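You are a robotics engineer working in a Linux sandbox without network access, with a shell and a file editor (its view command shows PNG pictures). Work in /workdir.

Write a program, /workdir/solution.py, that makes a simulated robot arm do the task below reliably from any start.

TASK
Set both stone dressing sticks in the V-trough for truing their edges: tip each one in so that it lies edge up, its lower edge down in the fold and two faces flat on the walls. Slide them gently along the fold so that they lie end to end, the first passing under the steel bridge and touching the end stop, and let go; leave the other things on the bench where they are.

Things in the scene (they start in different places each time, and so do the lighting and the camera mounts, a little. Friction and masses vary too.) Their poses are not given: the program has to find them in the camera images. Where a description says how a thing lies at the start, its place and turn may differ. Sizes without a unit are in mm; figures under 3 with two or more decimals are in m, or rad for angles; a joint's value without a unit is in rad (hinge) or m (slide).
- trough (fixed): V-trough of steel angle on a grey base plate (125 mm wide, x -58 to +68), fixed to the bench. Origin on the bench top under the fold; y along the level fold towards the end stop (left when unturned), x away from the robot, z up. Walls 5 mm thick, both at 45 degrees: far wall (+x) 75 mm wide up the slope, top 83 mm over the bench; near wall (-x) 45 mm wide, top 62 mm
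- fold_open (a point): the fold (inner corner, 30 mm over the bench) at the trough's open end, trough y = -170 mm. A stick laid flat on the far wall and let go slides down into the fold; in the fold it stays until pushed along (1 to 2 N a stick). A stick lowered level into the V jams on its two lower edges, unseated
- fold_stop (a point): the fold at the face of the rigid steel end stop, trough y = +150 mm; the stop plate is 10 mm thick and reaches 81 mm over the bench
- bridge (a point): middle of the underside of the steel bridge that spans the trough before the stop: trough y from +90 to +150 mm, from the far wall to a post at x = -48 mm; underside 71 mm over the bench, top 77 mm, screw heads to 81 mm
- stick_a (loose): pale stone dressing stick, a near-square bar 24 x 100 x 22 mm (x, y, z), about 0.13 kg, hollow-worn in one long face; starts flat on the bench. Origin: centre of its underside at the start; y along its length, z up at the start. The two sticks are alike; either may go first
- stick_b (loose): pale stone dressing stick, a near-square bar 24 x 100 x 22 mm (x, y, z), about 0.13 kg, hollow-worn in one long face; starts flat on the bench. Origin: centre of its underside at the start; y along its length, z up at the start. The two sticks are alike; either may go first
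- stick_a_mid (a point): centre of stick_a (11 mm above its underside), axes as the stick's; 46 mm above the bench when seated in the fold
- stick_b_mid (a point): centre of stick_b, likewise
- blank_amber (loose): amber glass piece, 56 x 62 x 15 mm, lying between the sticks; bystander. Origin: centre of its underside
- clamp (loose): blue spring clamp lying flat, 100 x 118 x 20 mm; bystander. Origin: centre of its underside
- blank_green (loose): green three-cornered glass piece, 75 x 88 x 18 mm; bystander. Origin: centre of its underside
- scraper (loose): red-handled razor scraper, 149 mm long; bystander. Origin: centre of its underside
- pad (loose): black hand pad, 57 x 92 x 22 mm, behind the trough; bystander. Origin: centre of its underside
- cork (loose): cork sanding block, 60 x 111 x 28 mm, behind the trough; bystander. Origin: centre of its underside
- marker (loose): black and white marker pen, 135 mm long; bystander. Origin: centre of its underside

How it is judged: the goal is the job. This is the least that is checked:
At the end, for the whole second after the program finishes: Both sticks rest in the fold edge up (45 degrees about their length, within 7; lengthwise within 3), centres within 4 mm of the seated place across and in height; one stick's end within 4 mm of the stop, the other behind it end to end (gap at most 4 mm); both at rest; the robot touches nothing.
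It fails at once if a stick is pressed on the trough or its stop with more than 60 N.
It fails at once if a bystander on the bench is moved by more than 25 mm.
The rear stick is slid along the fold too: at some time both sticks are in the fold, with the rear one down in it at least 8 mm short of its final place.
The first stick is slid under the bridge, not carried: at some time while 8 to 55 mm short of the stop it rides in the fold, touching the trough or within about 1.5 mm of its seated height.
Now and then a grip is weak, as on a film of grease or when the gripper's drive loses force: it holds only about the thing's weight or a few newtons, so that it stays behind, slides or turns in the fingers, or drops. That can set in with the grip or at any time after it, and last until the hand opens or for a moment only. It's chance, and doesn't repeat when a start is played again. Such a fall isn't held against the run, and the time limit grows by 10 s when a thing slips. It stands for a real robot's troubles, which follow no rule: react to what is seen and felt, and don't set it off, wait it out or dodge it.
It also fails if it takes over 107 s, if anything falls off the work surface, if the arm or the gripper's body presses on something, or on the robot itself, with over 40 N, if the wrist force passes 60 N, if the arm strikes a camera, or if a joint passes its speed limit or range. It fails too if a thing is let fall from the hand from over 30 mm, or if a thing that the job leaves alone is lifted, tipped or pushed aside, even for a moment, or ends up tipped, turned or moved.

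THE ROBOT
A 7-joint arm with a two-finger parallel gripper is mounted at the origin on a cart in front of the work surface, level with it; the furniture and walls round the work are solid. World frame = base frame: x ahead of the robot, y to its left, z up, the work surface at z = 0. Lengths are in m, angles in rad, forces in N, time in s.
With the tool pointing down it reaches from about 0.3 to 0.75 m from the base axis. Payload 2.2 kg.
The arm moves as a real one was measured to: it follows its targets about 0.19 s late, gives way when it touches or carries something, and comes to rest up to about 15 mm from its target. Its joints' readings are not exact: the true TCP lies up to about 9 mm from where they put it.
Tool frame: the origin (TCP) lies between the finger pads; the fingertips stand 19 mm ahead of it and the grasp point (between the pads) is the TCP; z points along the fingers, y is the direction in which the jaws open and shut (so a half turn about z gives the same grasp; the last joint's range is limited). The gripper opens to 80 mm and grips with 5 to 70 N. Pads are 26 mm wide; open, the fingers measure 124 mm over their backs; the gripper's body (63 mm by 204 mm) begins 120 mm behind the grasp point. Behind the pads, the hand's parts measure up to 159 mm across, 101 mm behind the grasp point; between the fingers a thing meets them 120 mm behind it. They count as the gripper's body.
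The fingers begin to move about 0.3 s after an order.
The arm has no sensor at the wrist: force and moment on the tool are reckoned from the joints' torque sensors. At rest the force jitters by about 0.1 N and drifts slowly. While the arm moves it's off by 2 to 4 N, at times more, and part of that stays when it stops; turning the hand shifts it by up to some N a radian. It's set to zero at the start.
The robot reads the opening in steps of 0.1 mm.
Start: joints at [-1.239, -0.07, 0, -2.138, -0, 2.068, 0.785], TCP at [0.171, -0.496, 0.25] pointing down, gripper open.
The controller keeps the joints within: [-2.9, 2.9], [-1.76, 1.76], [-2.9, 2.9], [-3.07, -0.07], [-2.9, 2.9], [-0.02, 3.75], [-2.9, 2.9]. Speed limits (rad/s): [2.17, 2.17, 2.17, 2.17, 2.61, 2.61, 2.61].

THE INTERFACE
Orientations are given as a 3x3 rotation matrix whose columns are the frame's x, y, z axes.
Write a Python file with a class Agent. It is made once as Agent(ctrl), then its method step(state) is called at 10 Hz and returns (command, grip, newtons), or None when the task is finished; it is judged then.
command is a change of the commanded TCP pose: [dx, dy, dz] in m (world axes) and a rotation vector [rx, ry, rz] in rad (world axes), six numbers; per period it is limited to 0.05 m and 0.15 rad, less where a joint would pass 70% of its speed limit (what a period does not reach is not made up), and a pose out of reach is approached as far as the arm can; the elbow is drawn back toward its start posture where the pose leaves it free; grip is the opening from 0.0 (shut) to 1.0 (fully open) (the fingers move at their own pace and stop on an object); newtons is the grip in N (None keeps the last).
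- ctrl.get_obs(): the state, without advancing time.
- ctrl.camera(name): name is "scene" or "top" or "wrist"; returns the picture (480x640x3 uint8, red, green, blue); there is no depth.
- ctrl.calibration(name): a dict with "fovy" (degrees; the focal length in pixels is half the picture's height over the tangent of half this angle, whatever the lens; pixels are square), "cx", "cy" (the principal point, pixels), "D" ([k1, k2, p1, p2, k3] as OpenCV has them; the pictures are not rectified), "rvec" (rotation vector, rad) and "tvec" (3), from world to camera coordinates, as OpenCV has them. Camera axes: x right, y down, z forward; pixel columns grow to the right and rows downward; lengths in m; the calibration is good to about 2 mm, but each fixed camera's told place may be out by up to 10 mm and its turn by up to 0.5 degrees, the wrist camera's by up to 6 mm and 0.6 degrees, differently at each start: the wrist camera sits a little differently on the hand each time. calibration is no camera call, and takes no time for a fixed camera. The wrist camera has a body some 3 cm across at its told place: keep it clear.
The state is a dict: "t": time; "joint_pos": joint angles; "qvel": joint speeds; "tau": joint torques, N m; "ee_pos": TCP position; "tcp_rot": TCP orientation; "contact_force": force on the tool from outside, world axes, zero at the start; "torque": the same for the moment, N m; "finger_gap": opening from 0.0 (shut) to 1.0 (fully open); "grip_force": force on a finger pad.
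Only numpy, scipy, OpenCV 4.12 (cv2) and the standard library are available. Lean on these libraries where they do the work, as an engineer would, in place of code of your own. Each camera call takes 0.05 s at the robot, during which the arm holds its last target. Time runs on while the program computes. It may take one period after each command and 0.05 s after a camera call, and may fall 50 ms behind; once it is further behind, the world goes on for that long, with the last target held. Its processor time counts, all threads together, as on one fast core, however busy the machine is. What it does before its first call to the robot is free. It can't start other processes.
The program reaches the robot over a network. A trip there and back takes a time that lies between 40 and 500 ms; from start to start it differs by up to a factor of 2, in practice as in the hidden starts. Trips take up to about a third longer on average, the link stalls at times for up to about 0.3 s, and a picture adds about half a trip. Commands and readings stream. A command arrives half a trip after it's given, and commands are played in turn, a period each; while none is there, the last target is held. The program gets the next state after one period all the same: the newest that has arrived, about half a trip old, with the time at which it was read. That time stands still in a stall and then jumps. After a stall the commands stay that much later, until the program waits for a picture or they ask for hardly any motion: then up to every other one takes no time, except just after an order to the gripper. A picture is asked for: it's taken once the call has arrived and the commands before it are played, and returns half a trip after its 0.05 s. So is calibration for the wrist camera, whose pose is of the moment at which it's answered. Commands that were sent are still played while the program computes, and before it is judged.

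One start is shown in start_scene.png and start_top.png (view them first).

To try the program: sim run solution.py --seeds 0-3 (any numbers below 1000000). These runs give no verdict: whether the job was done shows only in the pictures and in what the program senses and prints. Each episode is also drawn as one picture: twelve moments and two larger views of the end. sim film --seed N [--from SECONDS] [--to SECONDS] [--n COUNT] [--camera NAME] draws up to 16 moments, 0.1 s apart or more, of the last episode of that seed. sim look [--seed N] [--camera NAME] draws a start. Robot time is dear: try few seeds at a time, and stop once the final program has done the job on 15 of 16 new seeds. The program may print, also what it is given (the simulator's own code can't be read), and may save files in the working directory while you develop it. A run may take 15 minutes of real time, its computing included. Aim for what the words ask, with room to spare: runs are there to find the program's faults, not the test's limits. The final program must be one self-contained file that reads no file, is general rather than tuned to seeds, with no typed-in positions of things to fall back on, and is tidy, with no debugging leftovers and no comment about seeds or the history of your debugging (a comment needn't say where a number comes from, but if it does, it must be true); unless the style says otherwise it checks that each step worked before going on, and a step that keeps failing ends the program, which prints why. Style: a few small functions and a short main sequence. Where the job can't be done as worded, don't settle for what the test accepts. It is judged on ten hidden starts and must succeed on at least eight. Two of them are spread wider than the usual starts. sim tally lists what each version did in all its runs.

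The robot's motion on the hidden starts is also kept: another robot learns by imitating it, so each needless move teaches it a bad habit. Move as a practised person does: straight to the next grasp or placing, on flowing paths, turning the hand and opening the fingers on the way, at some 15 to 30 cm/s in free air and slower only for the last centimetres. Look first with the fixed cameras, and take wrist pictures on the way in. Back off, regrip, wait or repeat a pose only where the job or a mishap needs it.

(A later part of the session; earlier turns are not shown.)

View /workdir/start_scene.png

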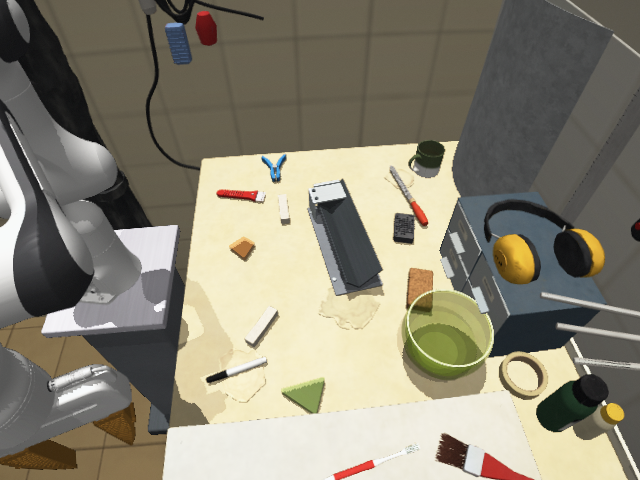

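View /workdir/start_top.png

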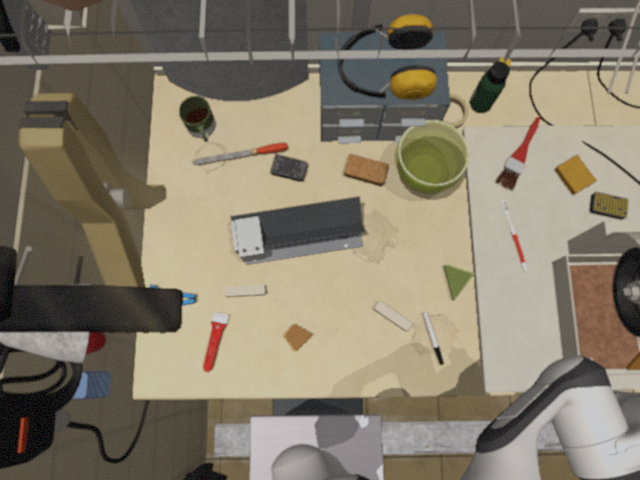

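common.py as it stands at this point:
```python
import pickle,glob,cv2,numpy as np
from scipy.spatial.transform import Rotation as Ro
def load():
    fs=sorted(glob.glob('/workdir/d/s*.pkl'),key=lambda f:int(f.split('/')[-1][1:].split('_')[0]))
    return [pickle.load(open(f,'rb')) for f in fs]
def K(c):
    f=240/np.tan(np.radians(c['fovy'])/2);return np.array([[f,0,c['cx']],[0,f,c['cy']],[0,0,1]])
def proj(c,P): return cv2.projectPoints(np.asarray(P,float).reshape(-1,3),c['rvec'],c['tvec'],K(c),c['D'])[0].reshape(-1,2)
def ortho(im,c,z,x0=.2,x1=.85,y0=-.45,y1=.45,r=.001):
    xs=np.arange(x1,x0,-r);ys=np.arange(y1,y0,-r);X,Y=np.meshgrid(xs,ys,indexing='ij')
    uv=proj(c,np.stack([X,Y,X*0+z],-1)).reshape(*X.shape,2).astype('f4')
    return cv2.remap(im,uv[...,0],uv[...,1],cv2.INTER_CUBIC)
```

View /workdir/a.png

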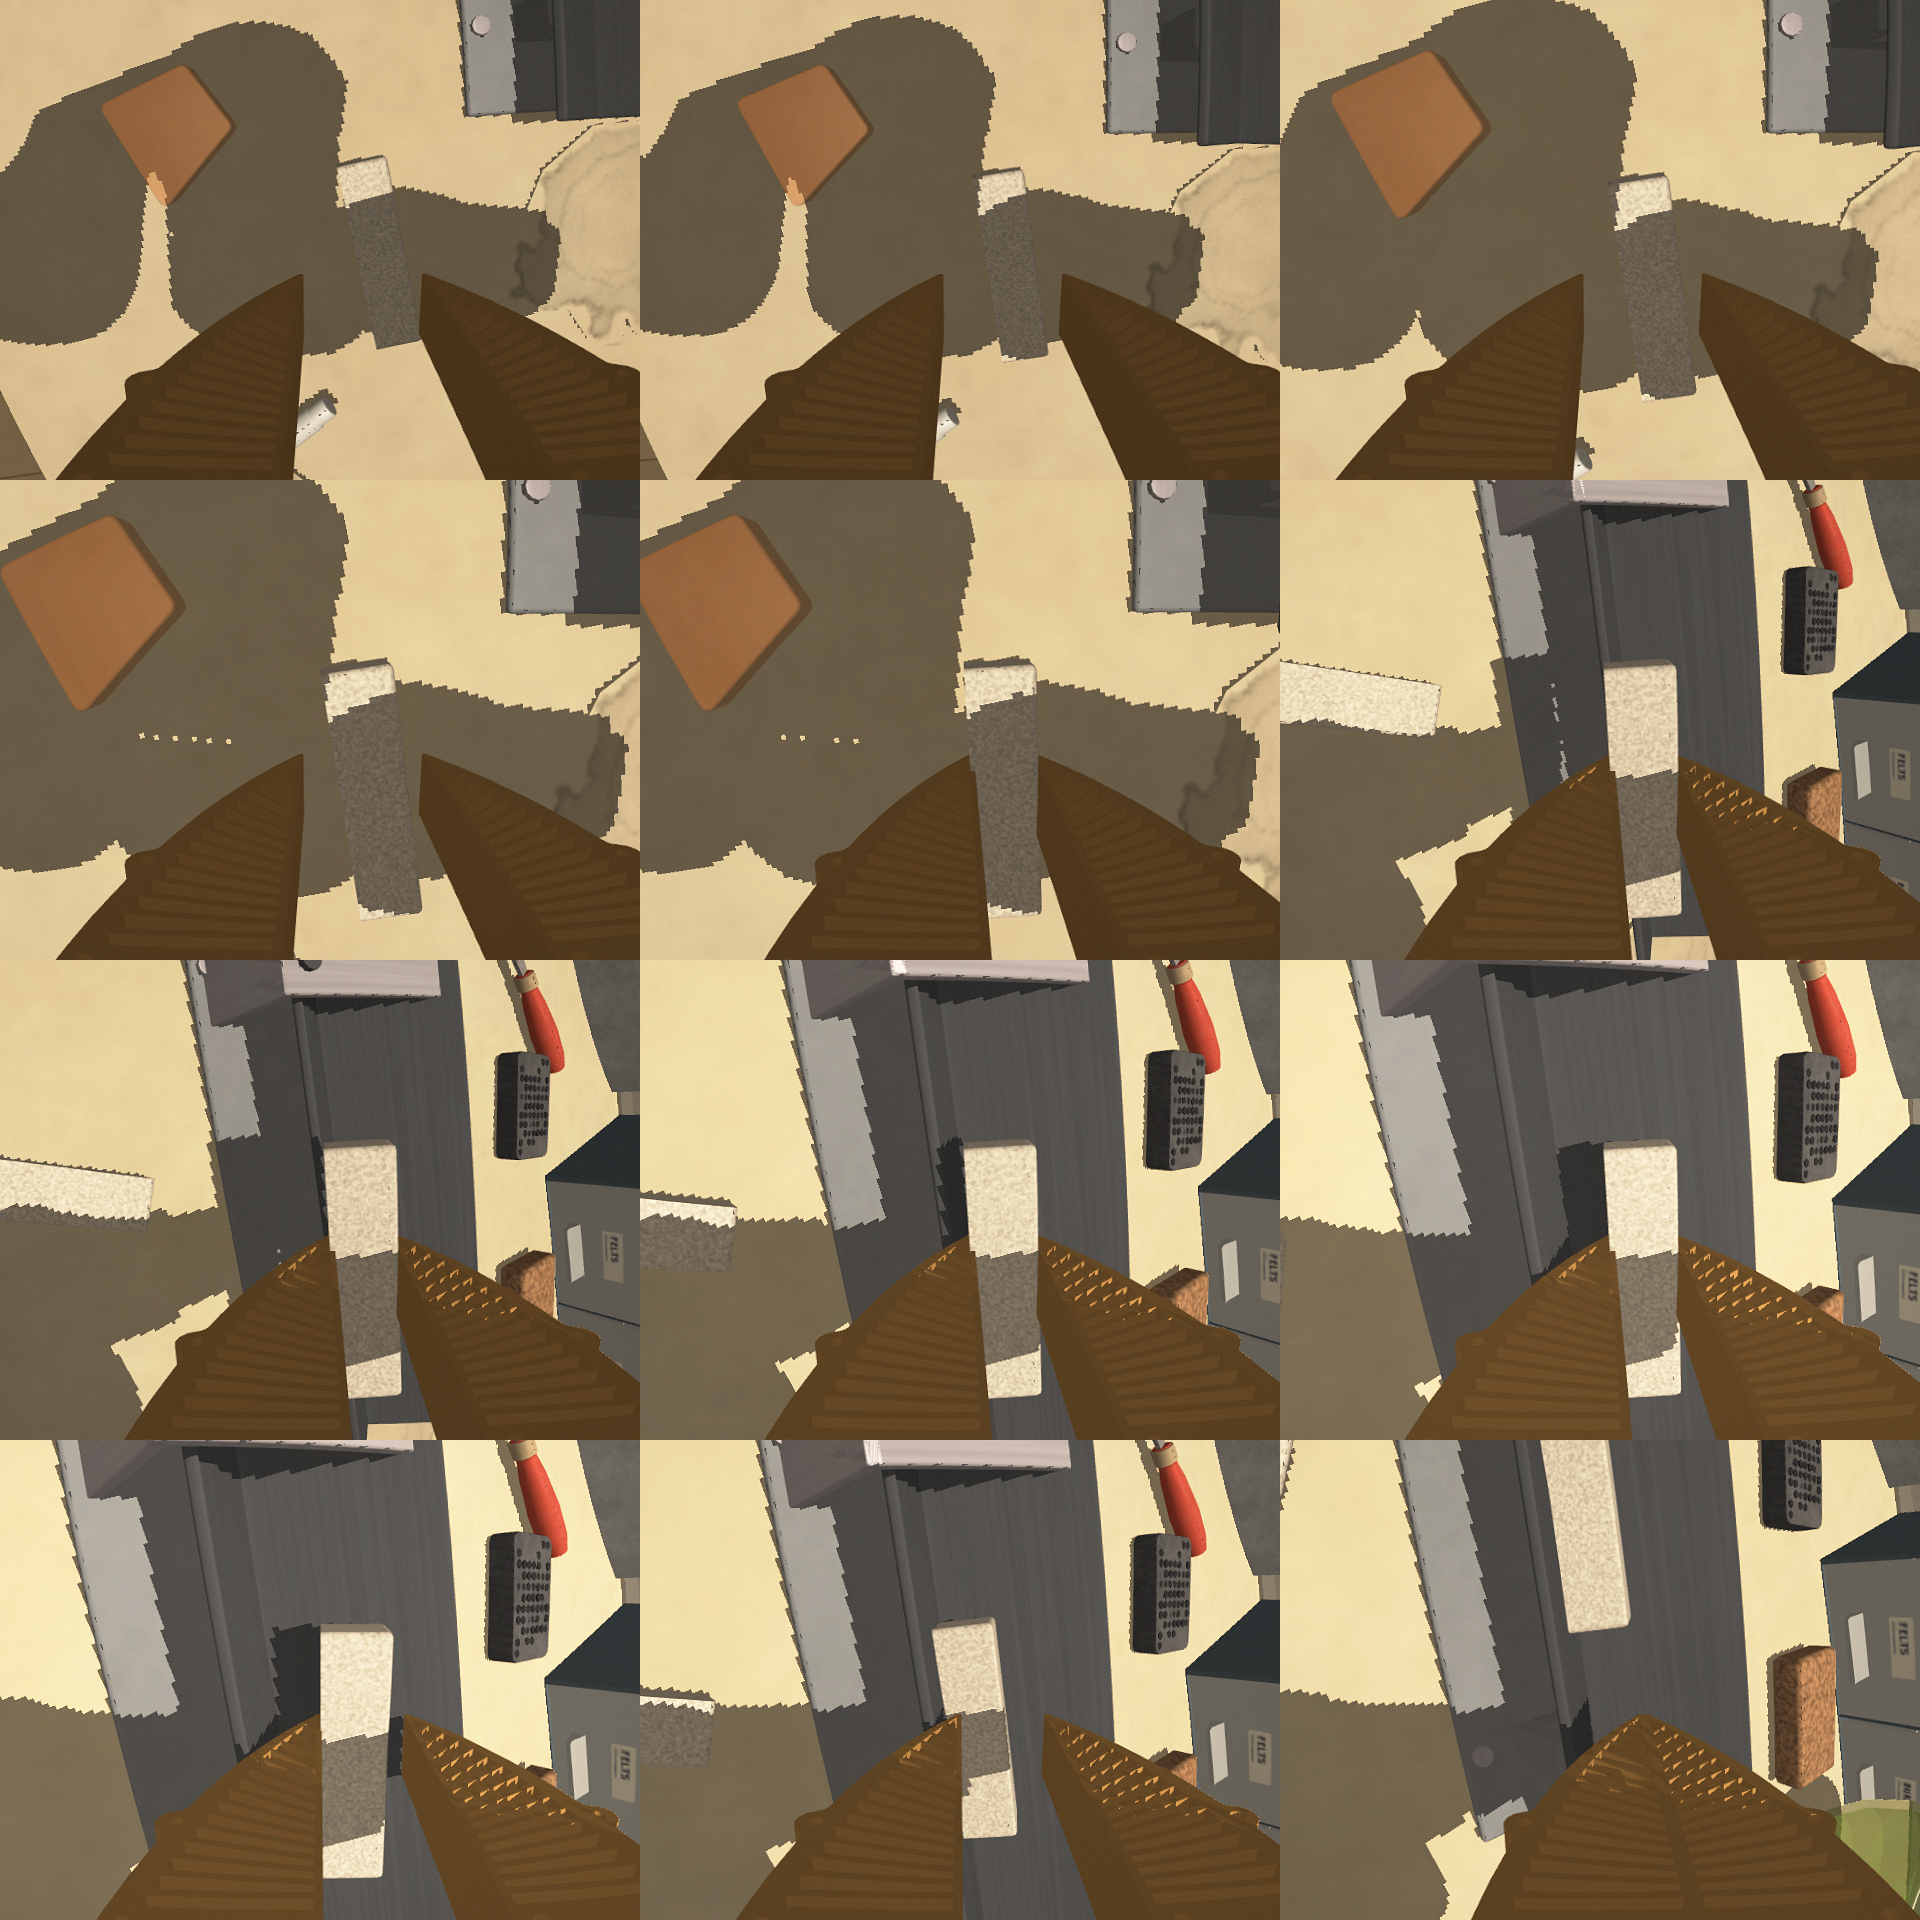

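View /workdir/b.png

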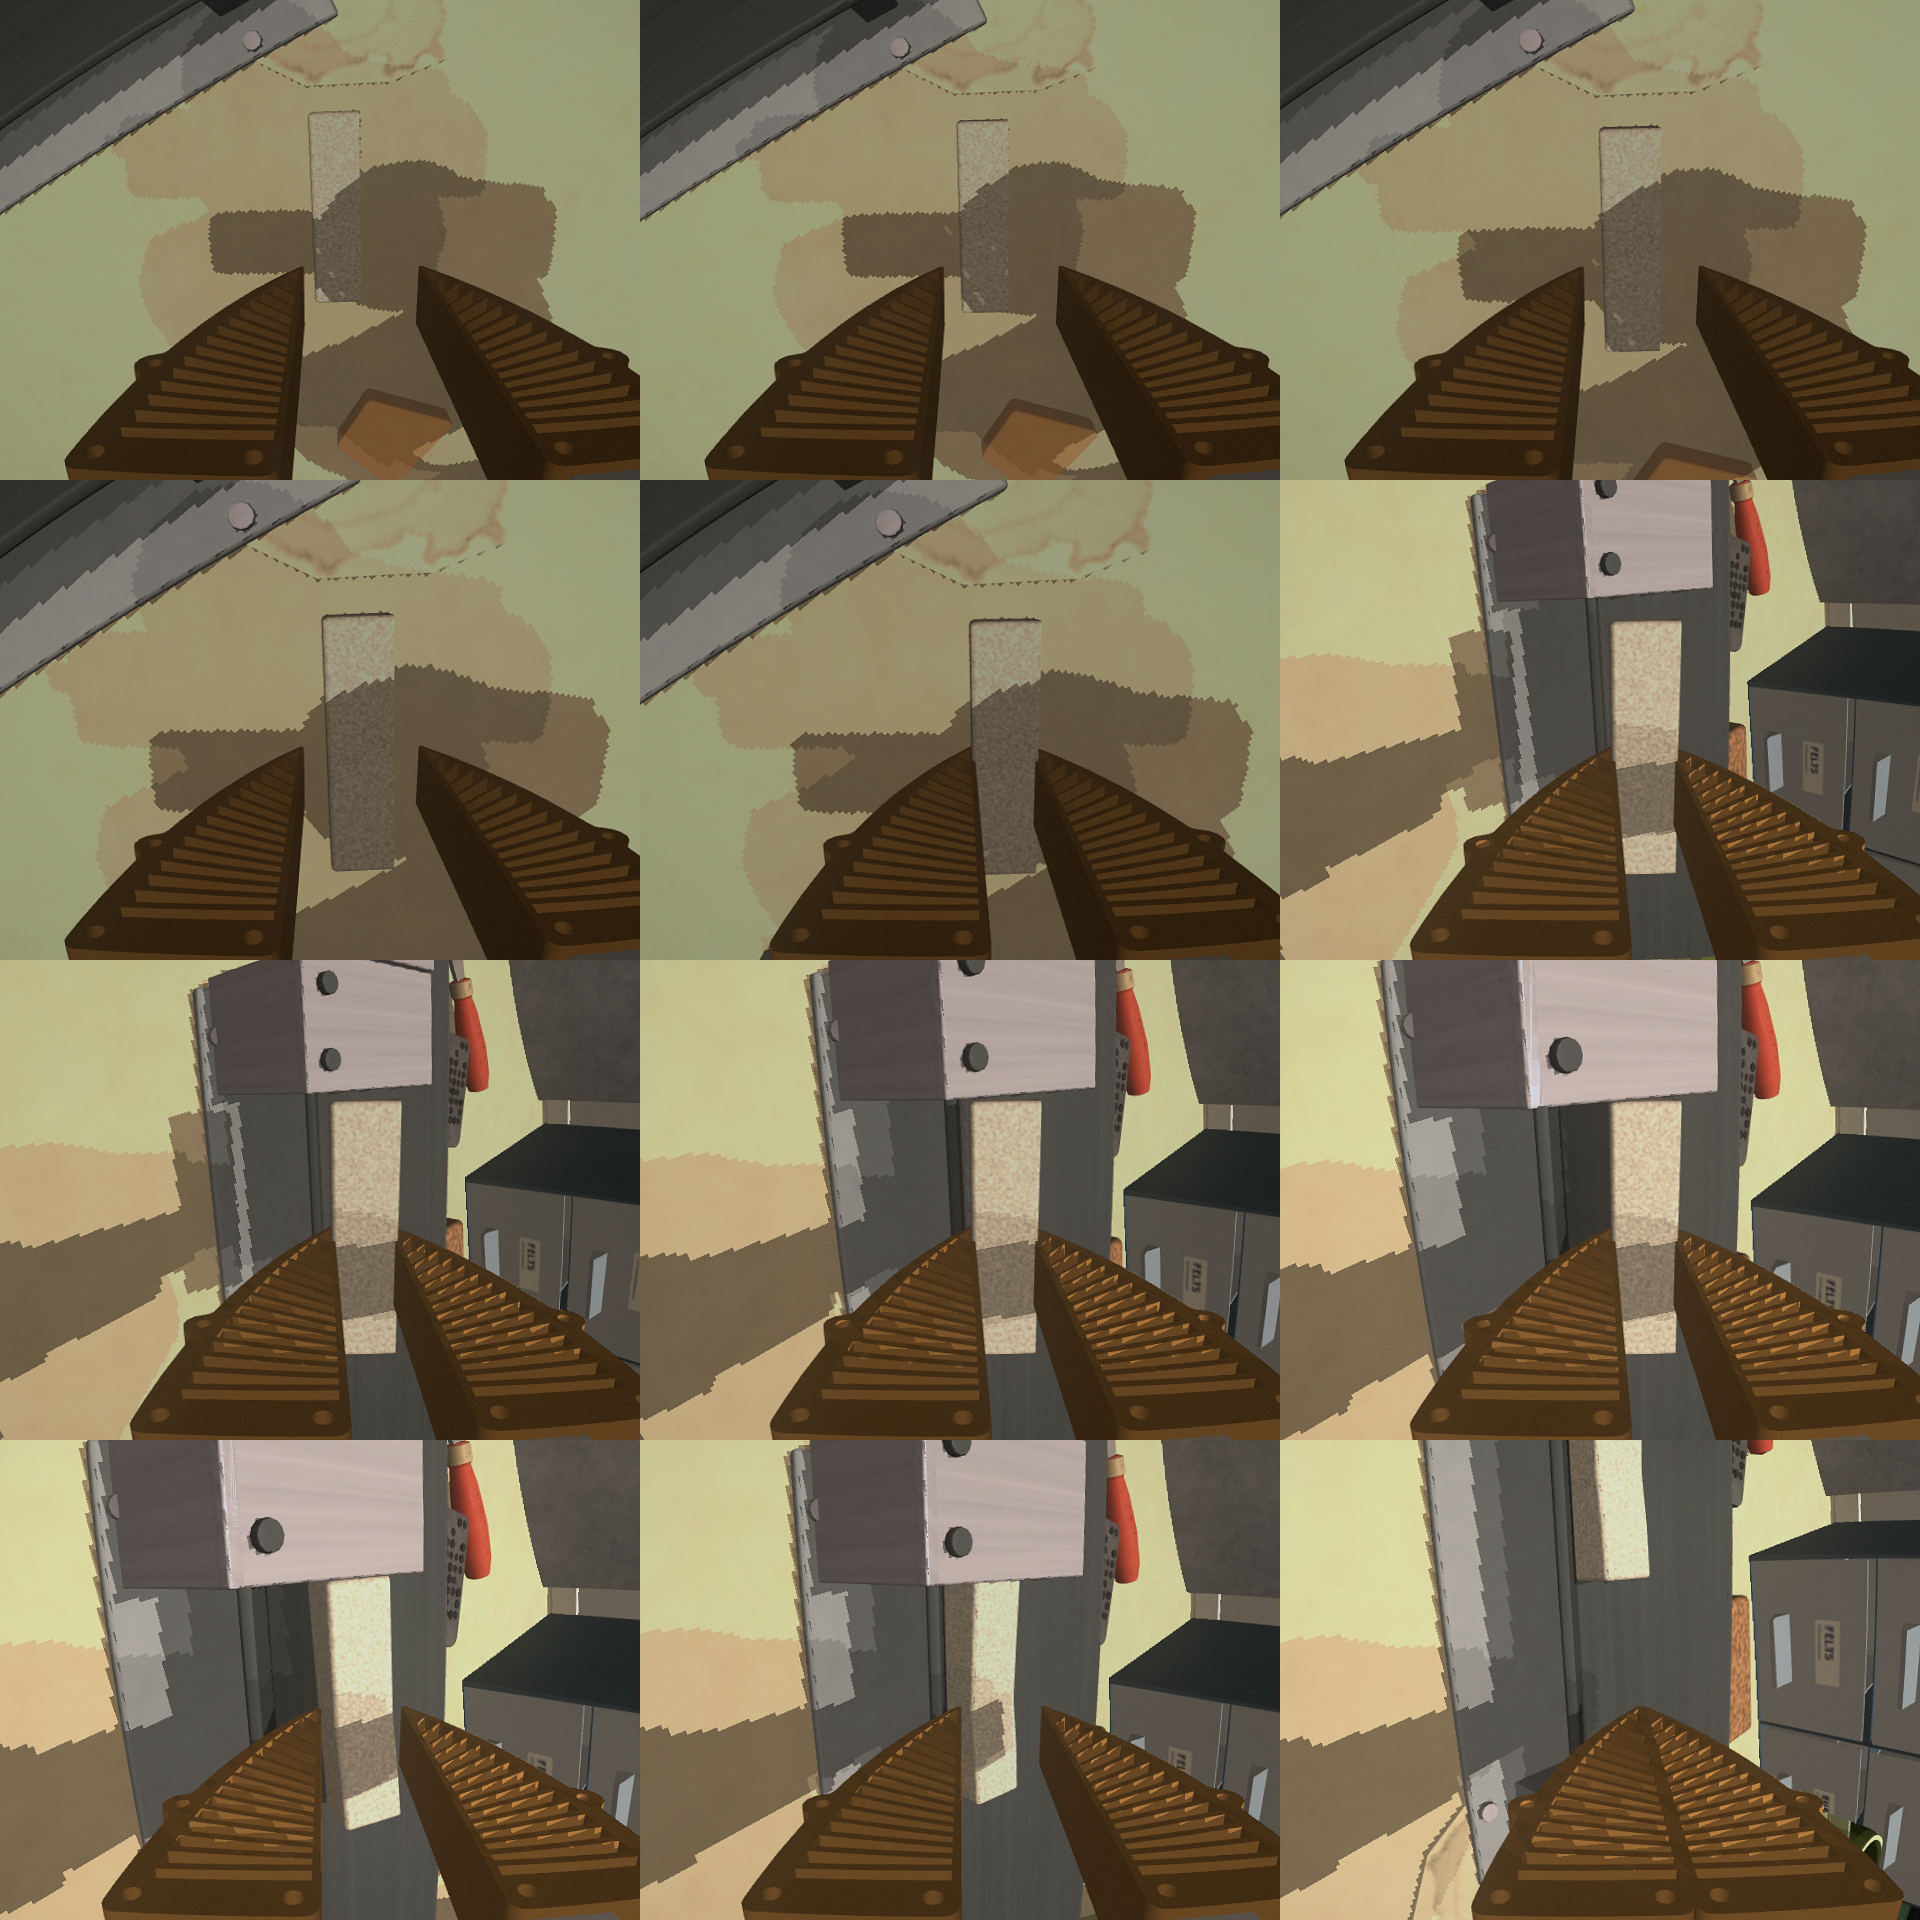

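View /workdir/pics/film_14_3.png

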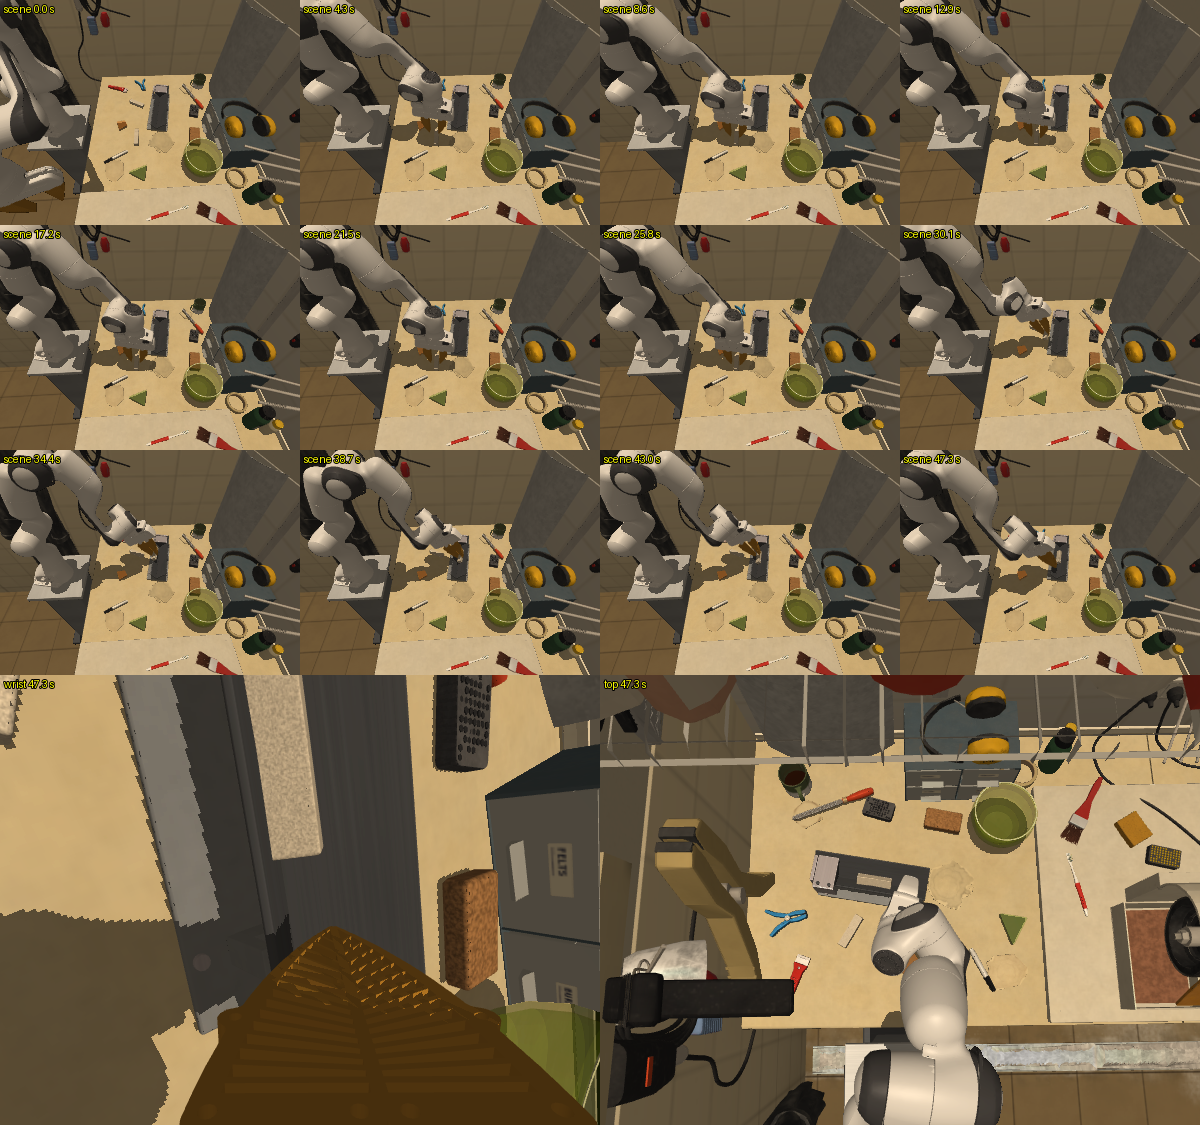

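```bash
cd /workdir; cat >> common.py <<'E'
DH=[(0,.333,0),(0,0,-1),(0,.316,1),(.0825,0,1),(-.0825,.384,-1),(0,0,1),(.088,0,1)]
def fk(q,L=.107):
    T=np.eye(4);ax=[];og=[]
    for (a,d,al),t in zip(DH,q):
        ca,sa=np.cos(al*np.pi/2),np.sin(al*np.pi/2);c,s=np.cos(t),np.sin(t)
        T=T@np.array([[c,-s,0,a],[s*ca,c*ca,-sa,-d*sa],[s*sa,c*sa,ca,d*ca],[0,0,0,1]]);ax.append(T[:3,2]);og.append(T[:3,3])
    p=T[:3,3]+T[:3,2]*L;R=T[:3,:3]@Ro.from_rotvec([0,0,-np.pi/4]).as_matrix()
    ax=np.array(ax);return p,R,np.vstack([np.cross(ax,p-np.array(og)).T,ax.T])
E
python3 -c "
from common import *
np.set_printoptions(precision=3,suppress=True,linewidth=200)
for f in ('611','652'):
  log,pics=pickle.load(open('d/e_%s.pkl'%f,'rb'))
  for i in (0,100,300):
    s=log[i][0];p,R,J=fk(s['joint_pos'],0);print(R.T@(s['ee_pos']-p)*1e3,Ro.from_matrix(R.T@s['tcp_rot']).as_rotvec())
  for i in list(range(0,40,4))+list(range(246,290,2))+list(range(290,len(log),10)):
    s,p,R,g=log[i];J=fk(s['joint_pos'],.32)[2];print(i,s['joint_pos'],s['qvel'],np.linalg.svd(J)[1][-1].round(3),((s['ee_pos']-p)*1e3).round(0))
"
```

```text
[  0.   -0.  293.3] [0. 0. 0.]
[  0.    0.  293.3] [-0.  0.  0.]
[  0.   -0.  293.3] [0. 0. 0.]
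0 [-1.239 -0.07  -0.    -2.139  0.     2.068  0.785] [ 0.     0.001 -0.    -0.    -0.    -0.001 -0.   ] 0.198 [-1. -1.  1.]
4 [-1.239 -0.07   0.    -2.139  0.     2.068  0.785] [-0.     0.     0.001 -0.001 -0.001 -0.     0.   ] 0.198 [-28. -36.  15.]
8 [-1.235 -0.07   0.012 -2.151 -0.     2.068  0.752] [ 0.052 -0.005  0.048 -0.076  0.     0.007 -0.314] 0.199 [ -77. -100.   40.]
12 [-1.163 -0.112  0.054 -2.26  -0.     2.123  0.498] [ 0.279 -0.176  0.137 -0.389 -0.001  0.207 -0.839] 0.206 [-106. -145.   56.]
16 [-1.02  -0.172  0.115 -2.417  0.008  2.222  0.136] [ 0.442 -0.093  0.178 -0.367  0.054  0.287 -0.92 ] 0.214 [-112. -152.   60.]
20 [-0.842 -0.178  0.184 -2.522  0.025  2.331 -0.193] [ 0.483  0.048  0.181 -0.18   0.016  0.277 -0.854] 0.212 [ -97. -125.   54.]
24 [-0.659 -0.097  0.247 -2.543  0.025  2.442 -0.556] [ 0.348  0.257  0.109  0.021  0.001  0.23  -0.779] 0.201 [-53. -58.  29.]
28 [-0.529  0.034  0.267 -2.478 -0.003  2.502 -0.844] [ 0.    -0.001 -0.003  0.003 -0.001  0.002 -0.012] 0.197 [-6.  4.  1.]
32 [-0.517  0.034  0.254 -2.478 -0.003  2.502 -0.846] [ 0.077 -0.    -0.078  0.001  0.001 -0.    -0.003] 0.199 [-7.  3.  1.]
36 [-0.484  0.034  0.221 -2.478 -0.003  2.502 -0.847] [ 0.075  0.001 -0.074  0.002  0.    -0.    -0.003] 0.203 [-7.  3.  0.]
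246 [-0.262  0.215  0.004 -2.476 -0.009  2.704 -0.846] [ 0.    -0.015 -0.    -0.     0.    -0.031 -0.   ] 0.222 [  3.   1. -59.]
248 [-0.262  0.196  0.004 -2.474 -0.009  2.672 -0.846] [-0.    -0.2    0.     0.025  0.    -0.257 -0.   ] 0.222 [  1.   1. -60.]
250 [-0.262  0.152  0.004 -2.469 -0.009  2.621 -0.846] [ 0.001 -0.308 -0.     0.03   0.    -0.321 -0.   ] 0.221 [  0.  -3. -42.]
252 [-0.262  0.087  0.004 -2.466 -0.009  2.559 -0.846] [ 0.001 -0.201  0.001  0.002 -0.    -0.179  0.   ] 0.22 [ -4. -15. -17.]
254 [-0.262  0.07   0.004 -2.466 -0.009  2.544 -0.846] [-0.    -0.09   0.     0.    -0.    -0.082 -0.   ] 0.22 [-12. -33. -13.]
256 [-0.262  0.065  0.005 -2.466 -0.009  2.54  -0.846] [-0.    -0.001  0.028 -0.     0.     0.    -0.   ] 0.22 [-22. -56. -14.]
258 [-0.258  0.059  0.016 -2.478 -0.006  2.567 -0.844] [ 0.061 -0.058  0.075 -0.126  0.039  0.271  0.069] 0.221 [-29. -76. -16.]
260 [-0.24   0.045  0.033 -2.51  -0.001  2.633 -0.813] [ 0.129 -0.097  0.109 -0.215  0.011  0.437  0.252] 0.221 [-34. -90. -19.]
262 [-0.221  0.031  0.049 -2.541 -0.001  2.698 -0.773] [ 0.155 -0.1    0.127 -0.251 -0.     0.529  0.343] 0.214 [ -40. -104.  -21.]
264 [-0.177  0.01   0.089 -2.611 -0.032  2.864 -0.637] [ 0.128 -0.044  0.153 -0.243 -0.484  0.656  0.809] 0.148 [-36. -94. -20.]
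266 [-0.168  0.007  0.117 -2.652 -0.253  2.992 -0.373] [ 0.002 -0.001  0.074 -0.114 -1.565  0.478  1.653] 0.085 [-36. -90. -18.]
268 [-0.173  0.007  0.123 -2.657 -0.553  3.048 -0.069] [-0.064 -0.001 -0.001  0.007 -1.788  0.228  1.767] 0.057 [-40. -90. -17.]
270 [-0.182  0.007  0.123 -2.641 -0.897  3.07   0.273] [ 0.     0.011  0.003  0.168 -1.769  0.016  1.807] 0.049 [-46. -90. -15.]
272 [-0.175  0.019  0.123 -2.592 -1.269  3.071  0.662] [ 0.11   0.094 -0.     0.27  -1.646  0.001  1.791] 0.051 [-43. -81. -11.]
274 [-0.145  0.037  0.123 -2.547 -1.516  3.062  0.943] [ 0.224  0.111  0.019  0.257 -1.238 -0.154  1.493] 0.055 [-39. -66. -10.]
276 [-0.068  0.073  0.146 -2.472 -1.802  2.979  1.327] [-0.001  0.003 -0.     0.003 -0.004 -0.004  0.007] 0.078 [-21. -37.  -7.]
278 [-0.068  0.073  0.146 -2.472 -1.803  2.979  1.327] [-0.    -0.    -0.001  0.001 -0.001  0.001  0.   ] 0.078 [-21. -37.  -7.]
280 [-0.068  0.073  0.146 -2.472 -1.803  2.979  1.327] [ 0.     0.     0.001  0.    -0.001 -0.     0.001] 0.078 [-21. -37.  -7.]
282 [-0.068  0.073  0.146 -2.472 -1.803  2.979  1.327] [ 0.002 -0.     0.001  0.     0.001  0.     0.001] 0.078 [-21. -37.  -7.]
284 [-0.067  0.073  0.146 -2.472 -1.803  2.978  1.328] [ 0.009 -0.    -0.001 -0.    -0.001 -0.005  0.005] 0.078 [-21. -36.  -7.]
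286 [-0.066  0.073  0.145 -2.472 -1.803  2.978  1.329] [ 0.014 -0.    -0.007  0.001  0.    -0.002  0.005] 0.078 [-21. -36.  -7.]
288 [-0.06   0.073  0.14  -2.472 -1.803  2.978  1.329] [ 0.019  0.    -0.02   0.     0.     0.     0.   ] 0.078 [-21. -35.  -7.]
290 [-0.049  0.073  0.129 -2.472 -1.803  2.978  1.33 ] [ 0.003  0.001 -0.004 -0.001 -0.    -0.     0.   ] 0.078 [-24. -35.  -4.]
300 [-0.047  0.139  0.123 -2.416 -1.879  2.966  1.397] [-0.001  0.228 -0.002  0.185 -0.187 -0.037  0.167] 0.083 [-39. -34.  12.]
310 [-0.067  0.227  0.141 -2.343 -1.933  2.954  1.44 ] [-0.032  0.025  0.032  0.023 -0.023 -0.014  0.007] 0.089 [-27. -34.   1.]
320 [-0.106  0.269  0.178 -2.304 -1.96   2.94   1.452] [-0.041  0.043  0.038  0.041 -0.027 -0.015  0.01 ] 0.093 [-26. -35.   6.]
330 [-0.146  0.311  0.216 -2.265 -1.983  2.924  1.458] [-0.036  0.042  0.035  0.039 -0.019 -0.018  0.002] 0.098 [-24. -35.  10.]
340 [-0.181  0.336  0.249 -2.243 -1.998  2.915  1.459] [-0.029  0.003  0.028 -0.    -0.004 -0.002  0.001] 0.101 [-19. -35.   9.]
350 [-0.205  0.336  0.272 -2.24  -2.002  2.909  1.459] [-0.012 -0.     0.01  -0.001 -0.002  0.001  0.001] 0.103 [-15. -37.  12.]
360 [-0.217  0.336  0.283 -2.241 -2.003  2.909  1.459] [-0.005 -0.012  0.01  -0.008 -0.001 -0.004 -0.001] 0.103 [ 13. -41. -17.]
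370 [-0.215  0.246  0.297 -2.329 -1.966  2.912  1.459] [ 0.011 -0.047 -0.001 -0.041  0.017  0.     0.001] 0.1 [ -6. -35.  -9.]
380 [-0.211  0.233  0.26  -2.34  -1.988  2.935  1.46 ] [-0.082 -0.031 -0.071 -0.017 -0.232  0.097  0.045] 0.095 [ 3. 31. -9.]
390 [-0.429  0.215  0.301 -2.344 -2.289  3.027  1.609] [-0.177 -0.     0.152 -0.    -0.027  0.001  0.   ] 0.08 [ -9. -36.  -9.]
[  0.   -0.  293.3] [0. 0. 0.]
[ -0.   -0.  293.3] [ 0. -0.  0.]
[  0.    0.  293.3] [-0.  0.  0.]
0 [-1.239 -0.07   0.    -2.139  0.     2.068  0.785] [-0.     0.    -0.001  0.     0.    -0.001 -0.   ] 0.198 [-1. -2.  1.]
4 [-1.239 -0.07  -0.    -2.139  0.     2.068  0.785] [-0.    -0.    -0.    -0.001 -0.001 -0.    -0.   ] 0.198 [-31. -41.  15.]
8 [-1.239 -0.07   0.    -2.14  -0.     2.068  0.785] [-0.001 -0.     0.005 -0.007 -0.001  0.001 -0.   ] 0.198 [ -92. -122.   46.]
12 [-1.21  -0.091  0.041 -2.205 -0.     2.09   0.791] [ 0.17  -0.157  0.161 -0.331  0.001  0.151  0.084] 0.203 [-144. -197.   67.]
16 [-1.142 -0.15   0.101 -2.323  0.009  2.147  0.83 ] [ 0.296 -0.218  0.249 -0.449  0.079  0.233  0.166] 0.21 [-176. -244.   85.]
20 [-0.941 -0.209  0.256 -2.515  0.062  2.29   0.956] [ 0.447  0.001  0.331 -0.239  0.079  0.292  0.32 ] 0.206 [-132. -182.   66.]
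24 [-0.77  -0.151  0.376 -2.55   0.069  2.402  1.096] [0.387 0.287 0.234 0.011 0.    0.288 0.332] 0.185 [ -84. -104.   43.]
28 [-0.545  0.08   0.398 -2.423 -0.038  2.487  1.284] [ 0.    -0.    -0.     0.    -0.     0.001  0.   ] 0.177 [-8.  1.  0.]
32 [-0.541  0.08   0.394 -2.423 -0.038  2.487  1.284] [ 0.075  0.    -0.077  0.002 -0.001  0.001 -0.   ] 0.178 [-8.  1.  0.]
36 [-0.504  0.08   0.357 -2.422 -0.038  2.487  1.284] [ 0.128  0.    -0.125  0.001 -0.002 -0.001  0.   ] 0.184 [-8.  0.  0.]
246 [-0.144  0.25   0.008 -2.418 -0.024  2.671  1.297] [-0.001  0.    -0.     0.001  0.    -0.001  0.   ] 0.219 [  1.   1. -60.]
248 [-0.144  0.249  0.008 -2.418 -0.024  2.671  1.297] [-0.001 -0.006 -0.001  0.     0.001  0.     0.001] 0.219 [  1.   1. -67.]
250 [-0.144  0.246  0.007 -2.418 -0.024  2.667  1.297] [ 0.    -0.068 -0.01  -0.002 -0.    -0.098 -0.   ] 0.219 [ -1.  -1. -66.]
252 [-0.144  0.217  0.006 -2.417 -0.024  2.633  1.297] [ 0.    -0.229 -0.003  0.019  0.    -0.249  0.001] 0.219 [ -7.  -7. -56.]
254 [-0.144  0.192  0.006 -2.414 -0.024  2.606  1.297] [ 0.    -0.276 -0.     0.025  0.001 -0.29   0.   ] 0.218 [-15. -17. -47.]
256 [-0.144  0.113  0.006 -2.411 -0.024  2.53   1.297] [-0.    -0.11   0.    -0.     0.001 -0.097 -0.011] 0.217 [-26. -30. -17.]
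258 [-0.144  0.106  0.006 -2.411 -0.024  2.525  1.287] [ 0.005  0.001  0.001 -0.     0.001 -0.003 -0.107] 0.217 [-39. -44. -18.]
260 [-0.138  0.106  0.009 -2.411 -0.042  2.525  1.268] [ 0.069 -0.     0.034 -0.    -0.262 -0.001 -0.068] 0.217 [-54. -56. -22.]
262 [-0.115  0.106  0.019 -2.411 -0.128  2.541  1.259] [ 0.141 -0.     0.053  0.    -0.536  0.147 -0.035] 0.218 [-62. -64. -24.]
264 [-0.079  0.106  0.029 -2.415 -0.279  2.587  1.252] [ 0.172  0.001  0.03  -0.049 -0.811  0.256 -0.023] 0.218 [-62. -66. -23.]
266 [-0.043  0.106  0.031 -2.429 -0.475  2.646  1.25 ] [ 0.167  0.001 -0.    -0.073 -1.059  0.307  0.   ] 0.192 [-61. -66. -24.]
268 [-0.024  0.106  0.031 -2.437 -0.615  2.685  1.25 ] [ 0.136 -0.001 -0.    -0.062 -1.19   0.311  0.001] 0.169 [-62. -67. -24.]
270 [ 0.008  0.106  0.021 -2.447 -0.942  2.761  1.264] [ 0.135  0.    -0.093 -0.01  -1.425  0.292  0.167] 0.133 [-52. -55. -18.]
272 [ 0.036  0.106 -0.003 -2.447 -1.272  2.824  1.318] [ 0.101  0.013 -0.104  0.014 -1.477  0.26   0.297] 0.111 [-44. -43. -13.]
274 [ 0.05   0.115 -0.018 -2.432 -1.549  2.866  1.38 ] [ 0.046  0.074 -0.045  0.139 -1.388  0.188  0.344] 0.101 [-37. -31. -10.]
276 [ 0.017  0.178  0.032 -2.323 -2.176  2.925  1.555] [-0.    -0.001  0.003  0.001 -0.002  0.     0.   ] 0.098 [-7. -4. -4.]
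278 [ 0.017  0.178  0.033 -2.323 -2.176  2.925  1.555] [-0.    -0.     0.     0.     0.001  0.001 -0.   ] 0.098 [-7. -4. -4.]
280 [ 0.015  0.178  0.035 -2.323 -2.176  2.925  1.555] [-0.048  0.     0.051 -0.001 -0.    -0.001  0.001] 0.098 [-7. -4. -4.]
282 [ 0.014  0.178  0.036 -2.323 -2.176  2.925  1.555] [-0.06   0.001  0.065  0.    -0.     0.    -0.   ] 0.098 [-7. -4. -4.]
284 [-0.014  0.178  0.064 -2.323 -2.176  2.925  1.555] [-0.095  0.003  0.094  0.     0.001  0.    -0.   ] 0.098 [-7. -3. -4.]
286 [-0.033  0.179  0.083 -2.323 -2.176  2.925  1.555] [-0.063  0.001  0.061 -0.     0.001  0.     0.   ] 0.098 [-7. -3. -4.]
288 [-0.047  0.179  0.097 -2.323 -2.176  2.925  1.555] [-0.082  0.002  0.083  0.001 -0.     0.     0.   ] 0.098 [-7. -3. -4.]
290 [-0.111  0.181  0.16  -2.323 -2.176  2.925  1.555] [-0.006  0.001  0.006 -0.    -0.    -0.001  0.001] 0.099 [-10.  -1.  -1.]
300 [-0.145  0.226  0.189 -2.291 -2.195  2.916  1.555] [-0.092  0.2    0.08   0.148 -0.078 -0.058  0.   ] 0.103 [-30.   1.  18.]
310 [-0.238  0.33   0.281 -2.216 -2.222  2.884  1.555] [-0.023  0.008  0.026 -0.    -0.    -0.019 -0.   ] 0.113 [-16.   1.   4.]
320 [-0.29   0.367  0.333 -2.189 -2.228  2.859  1.539] [-0.047  0.042  0.047  0.035 -0.006 -0.022 -0.02 ] 0.119 [-16.   1.  10.]
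330 [-0.327  0.408  0.37  -2.154 -2.235  2.839  1.52 ] [-0.031  0.042  0.03   0.037 -0.006 -0.018 -0.018] 0.124 [-14.   1.  16.]
340 [-0.351  0.442  0.394 -2.125 -2.24   2.827  1.504] [-0.02   0.005  0.019 -0.001 -0.003  0.    -0.011] 0.127 [-8. -0. 17.]
350 [-0.368  0.446  0.409 -2.124 -2.241  2.827  1.495] [-0.01   0.003  0.009  0.001 -0.    -0.001 -0.005] 0.127 [-8. -0. 17.]
360 [-0.376  0.445  0.417 -2.119 -2.241  2.825  1.49 ] [-0.003 -0.     0.004 -0.    -0.001 -0.001 -0.001] 0.128 [19. -5. -2.]
370 [-0.387  0.411  0.435 -2.158 -2.241  2.825  1.49 ] [-0.001 -0.127  0.021 -0.139  0.     0.001  0.   ] 0.127 [ 19.  -2. -10.]
380 [-0.387  0.368  0.438 -2.203 -2.234  2.827  1.49 ] [ 0.001 -0.     0.     0.    -0.     0.001 -0.   ] 0.126 [16. 64. -6.]
390 [-0.588  0.353  0.476 -2.216 -2.453  2.91   1.591] [-0.311 -0.001  0.156 -0.012 -0.226  0.056  0.074] 0.115 [ 7. 14. -6.]
```

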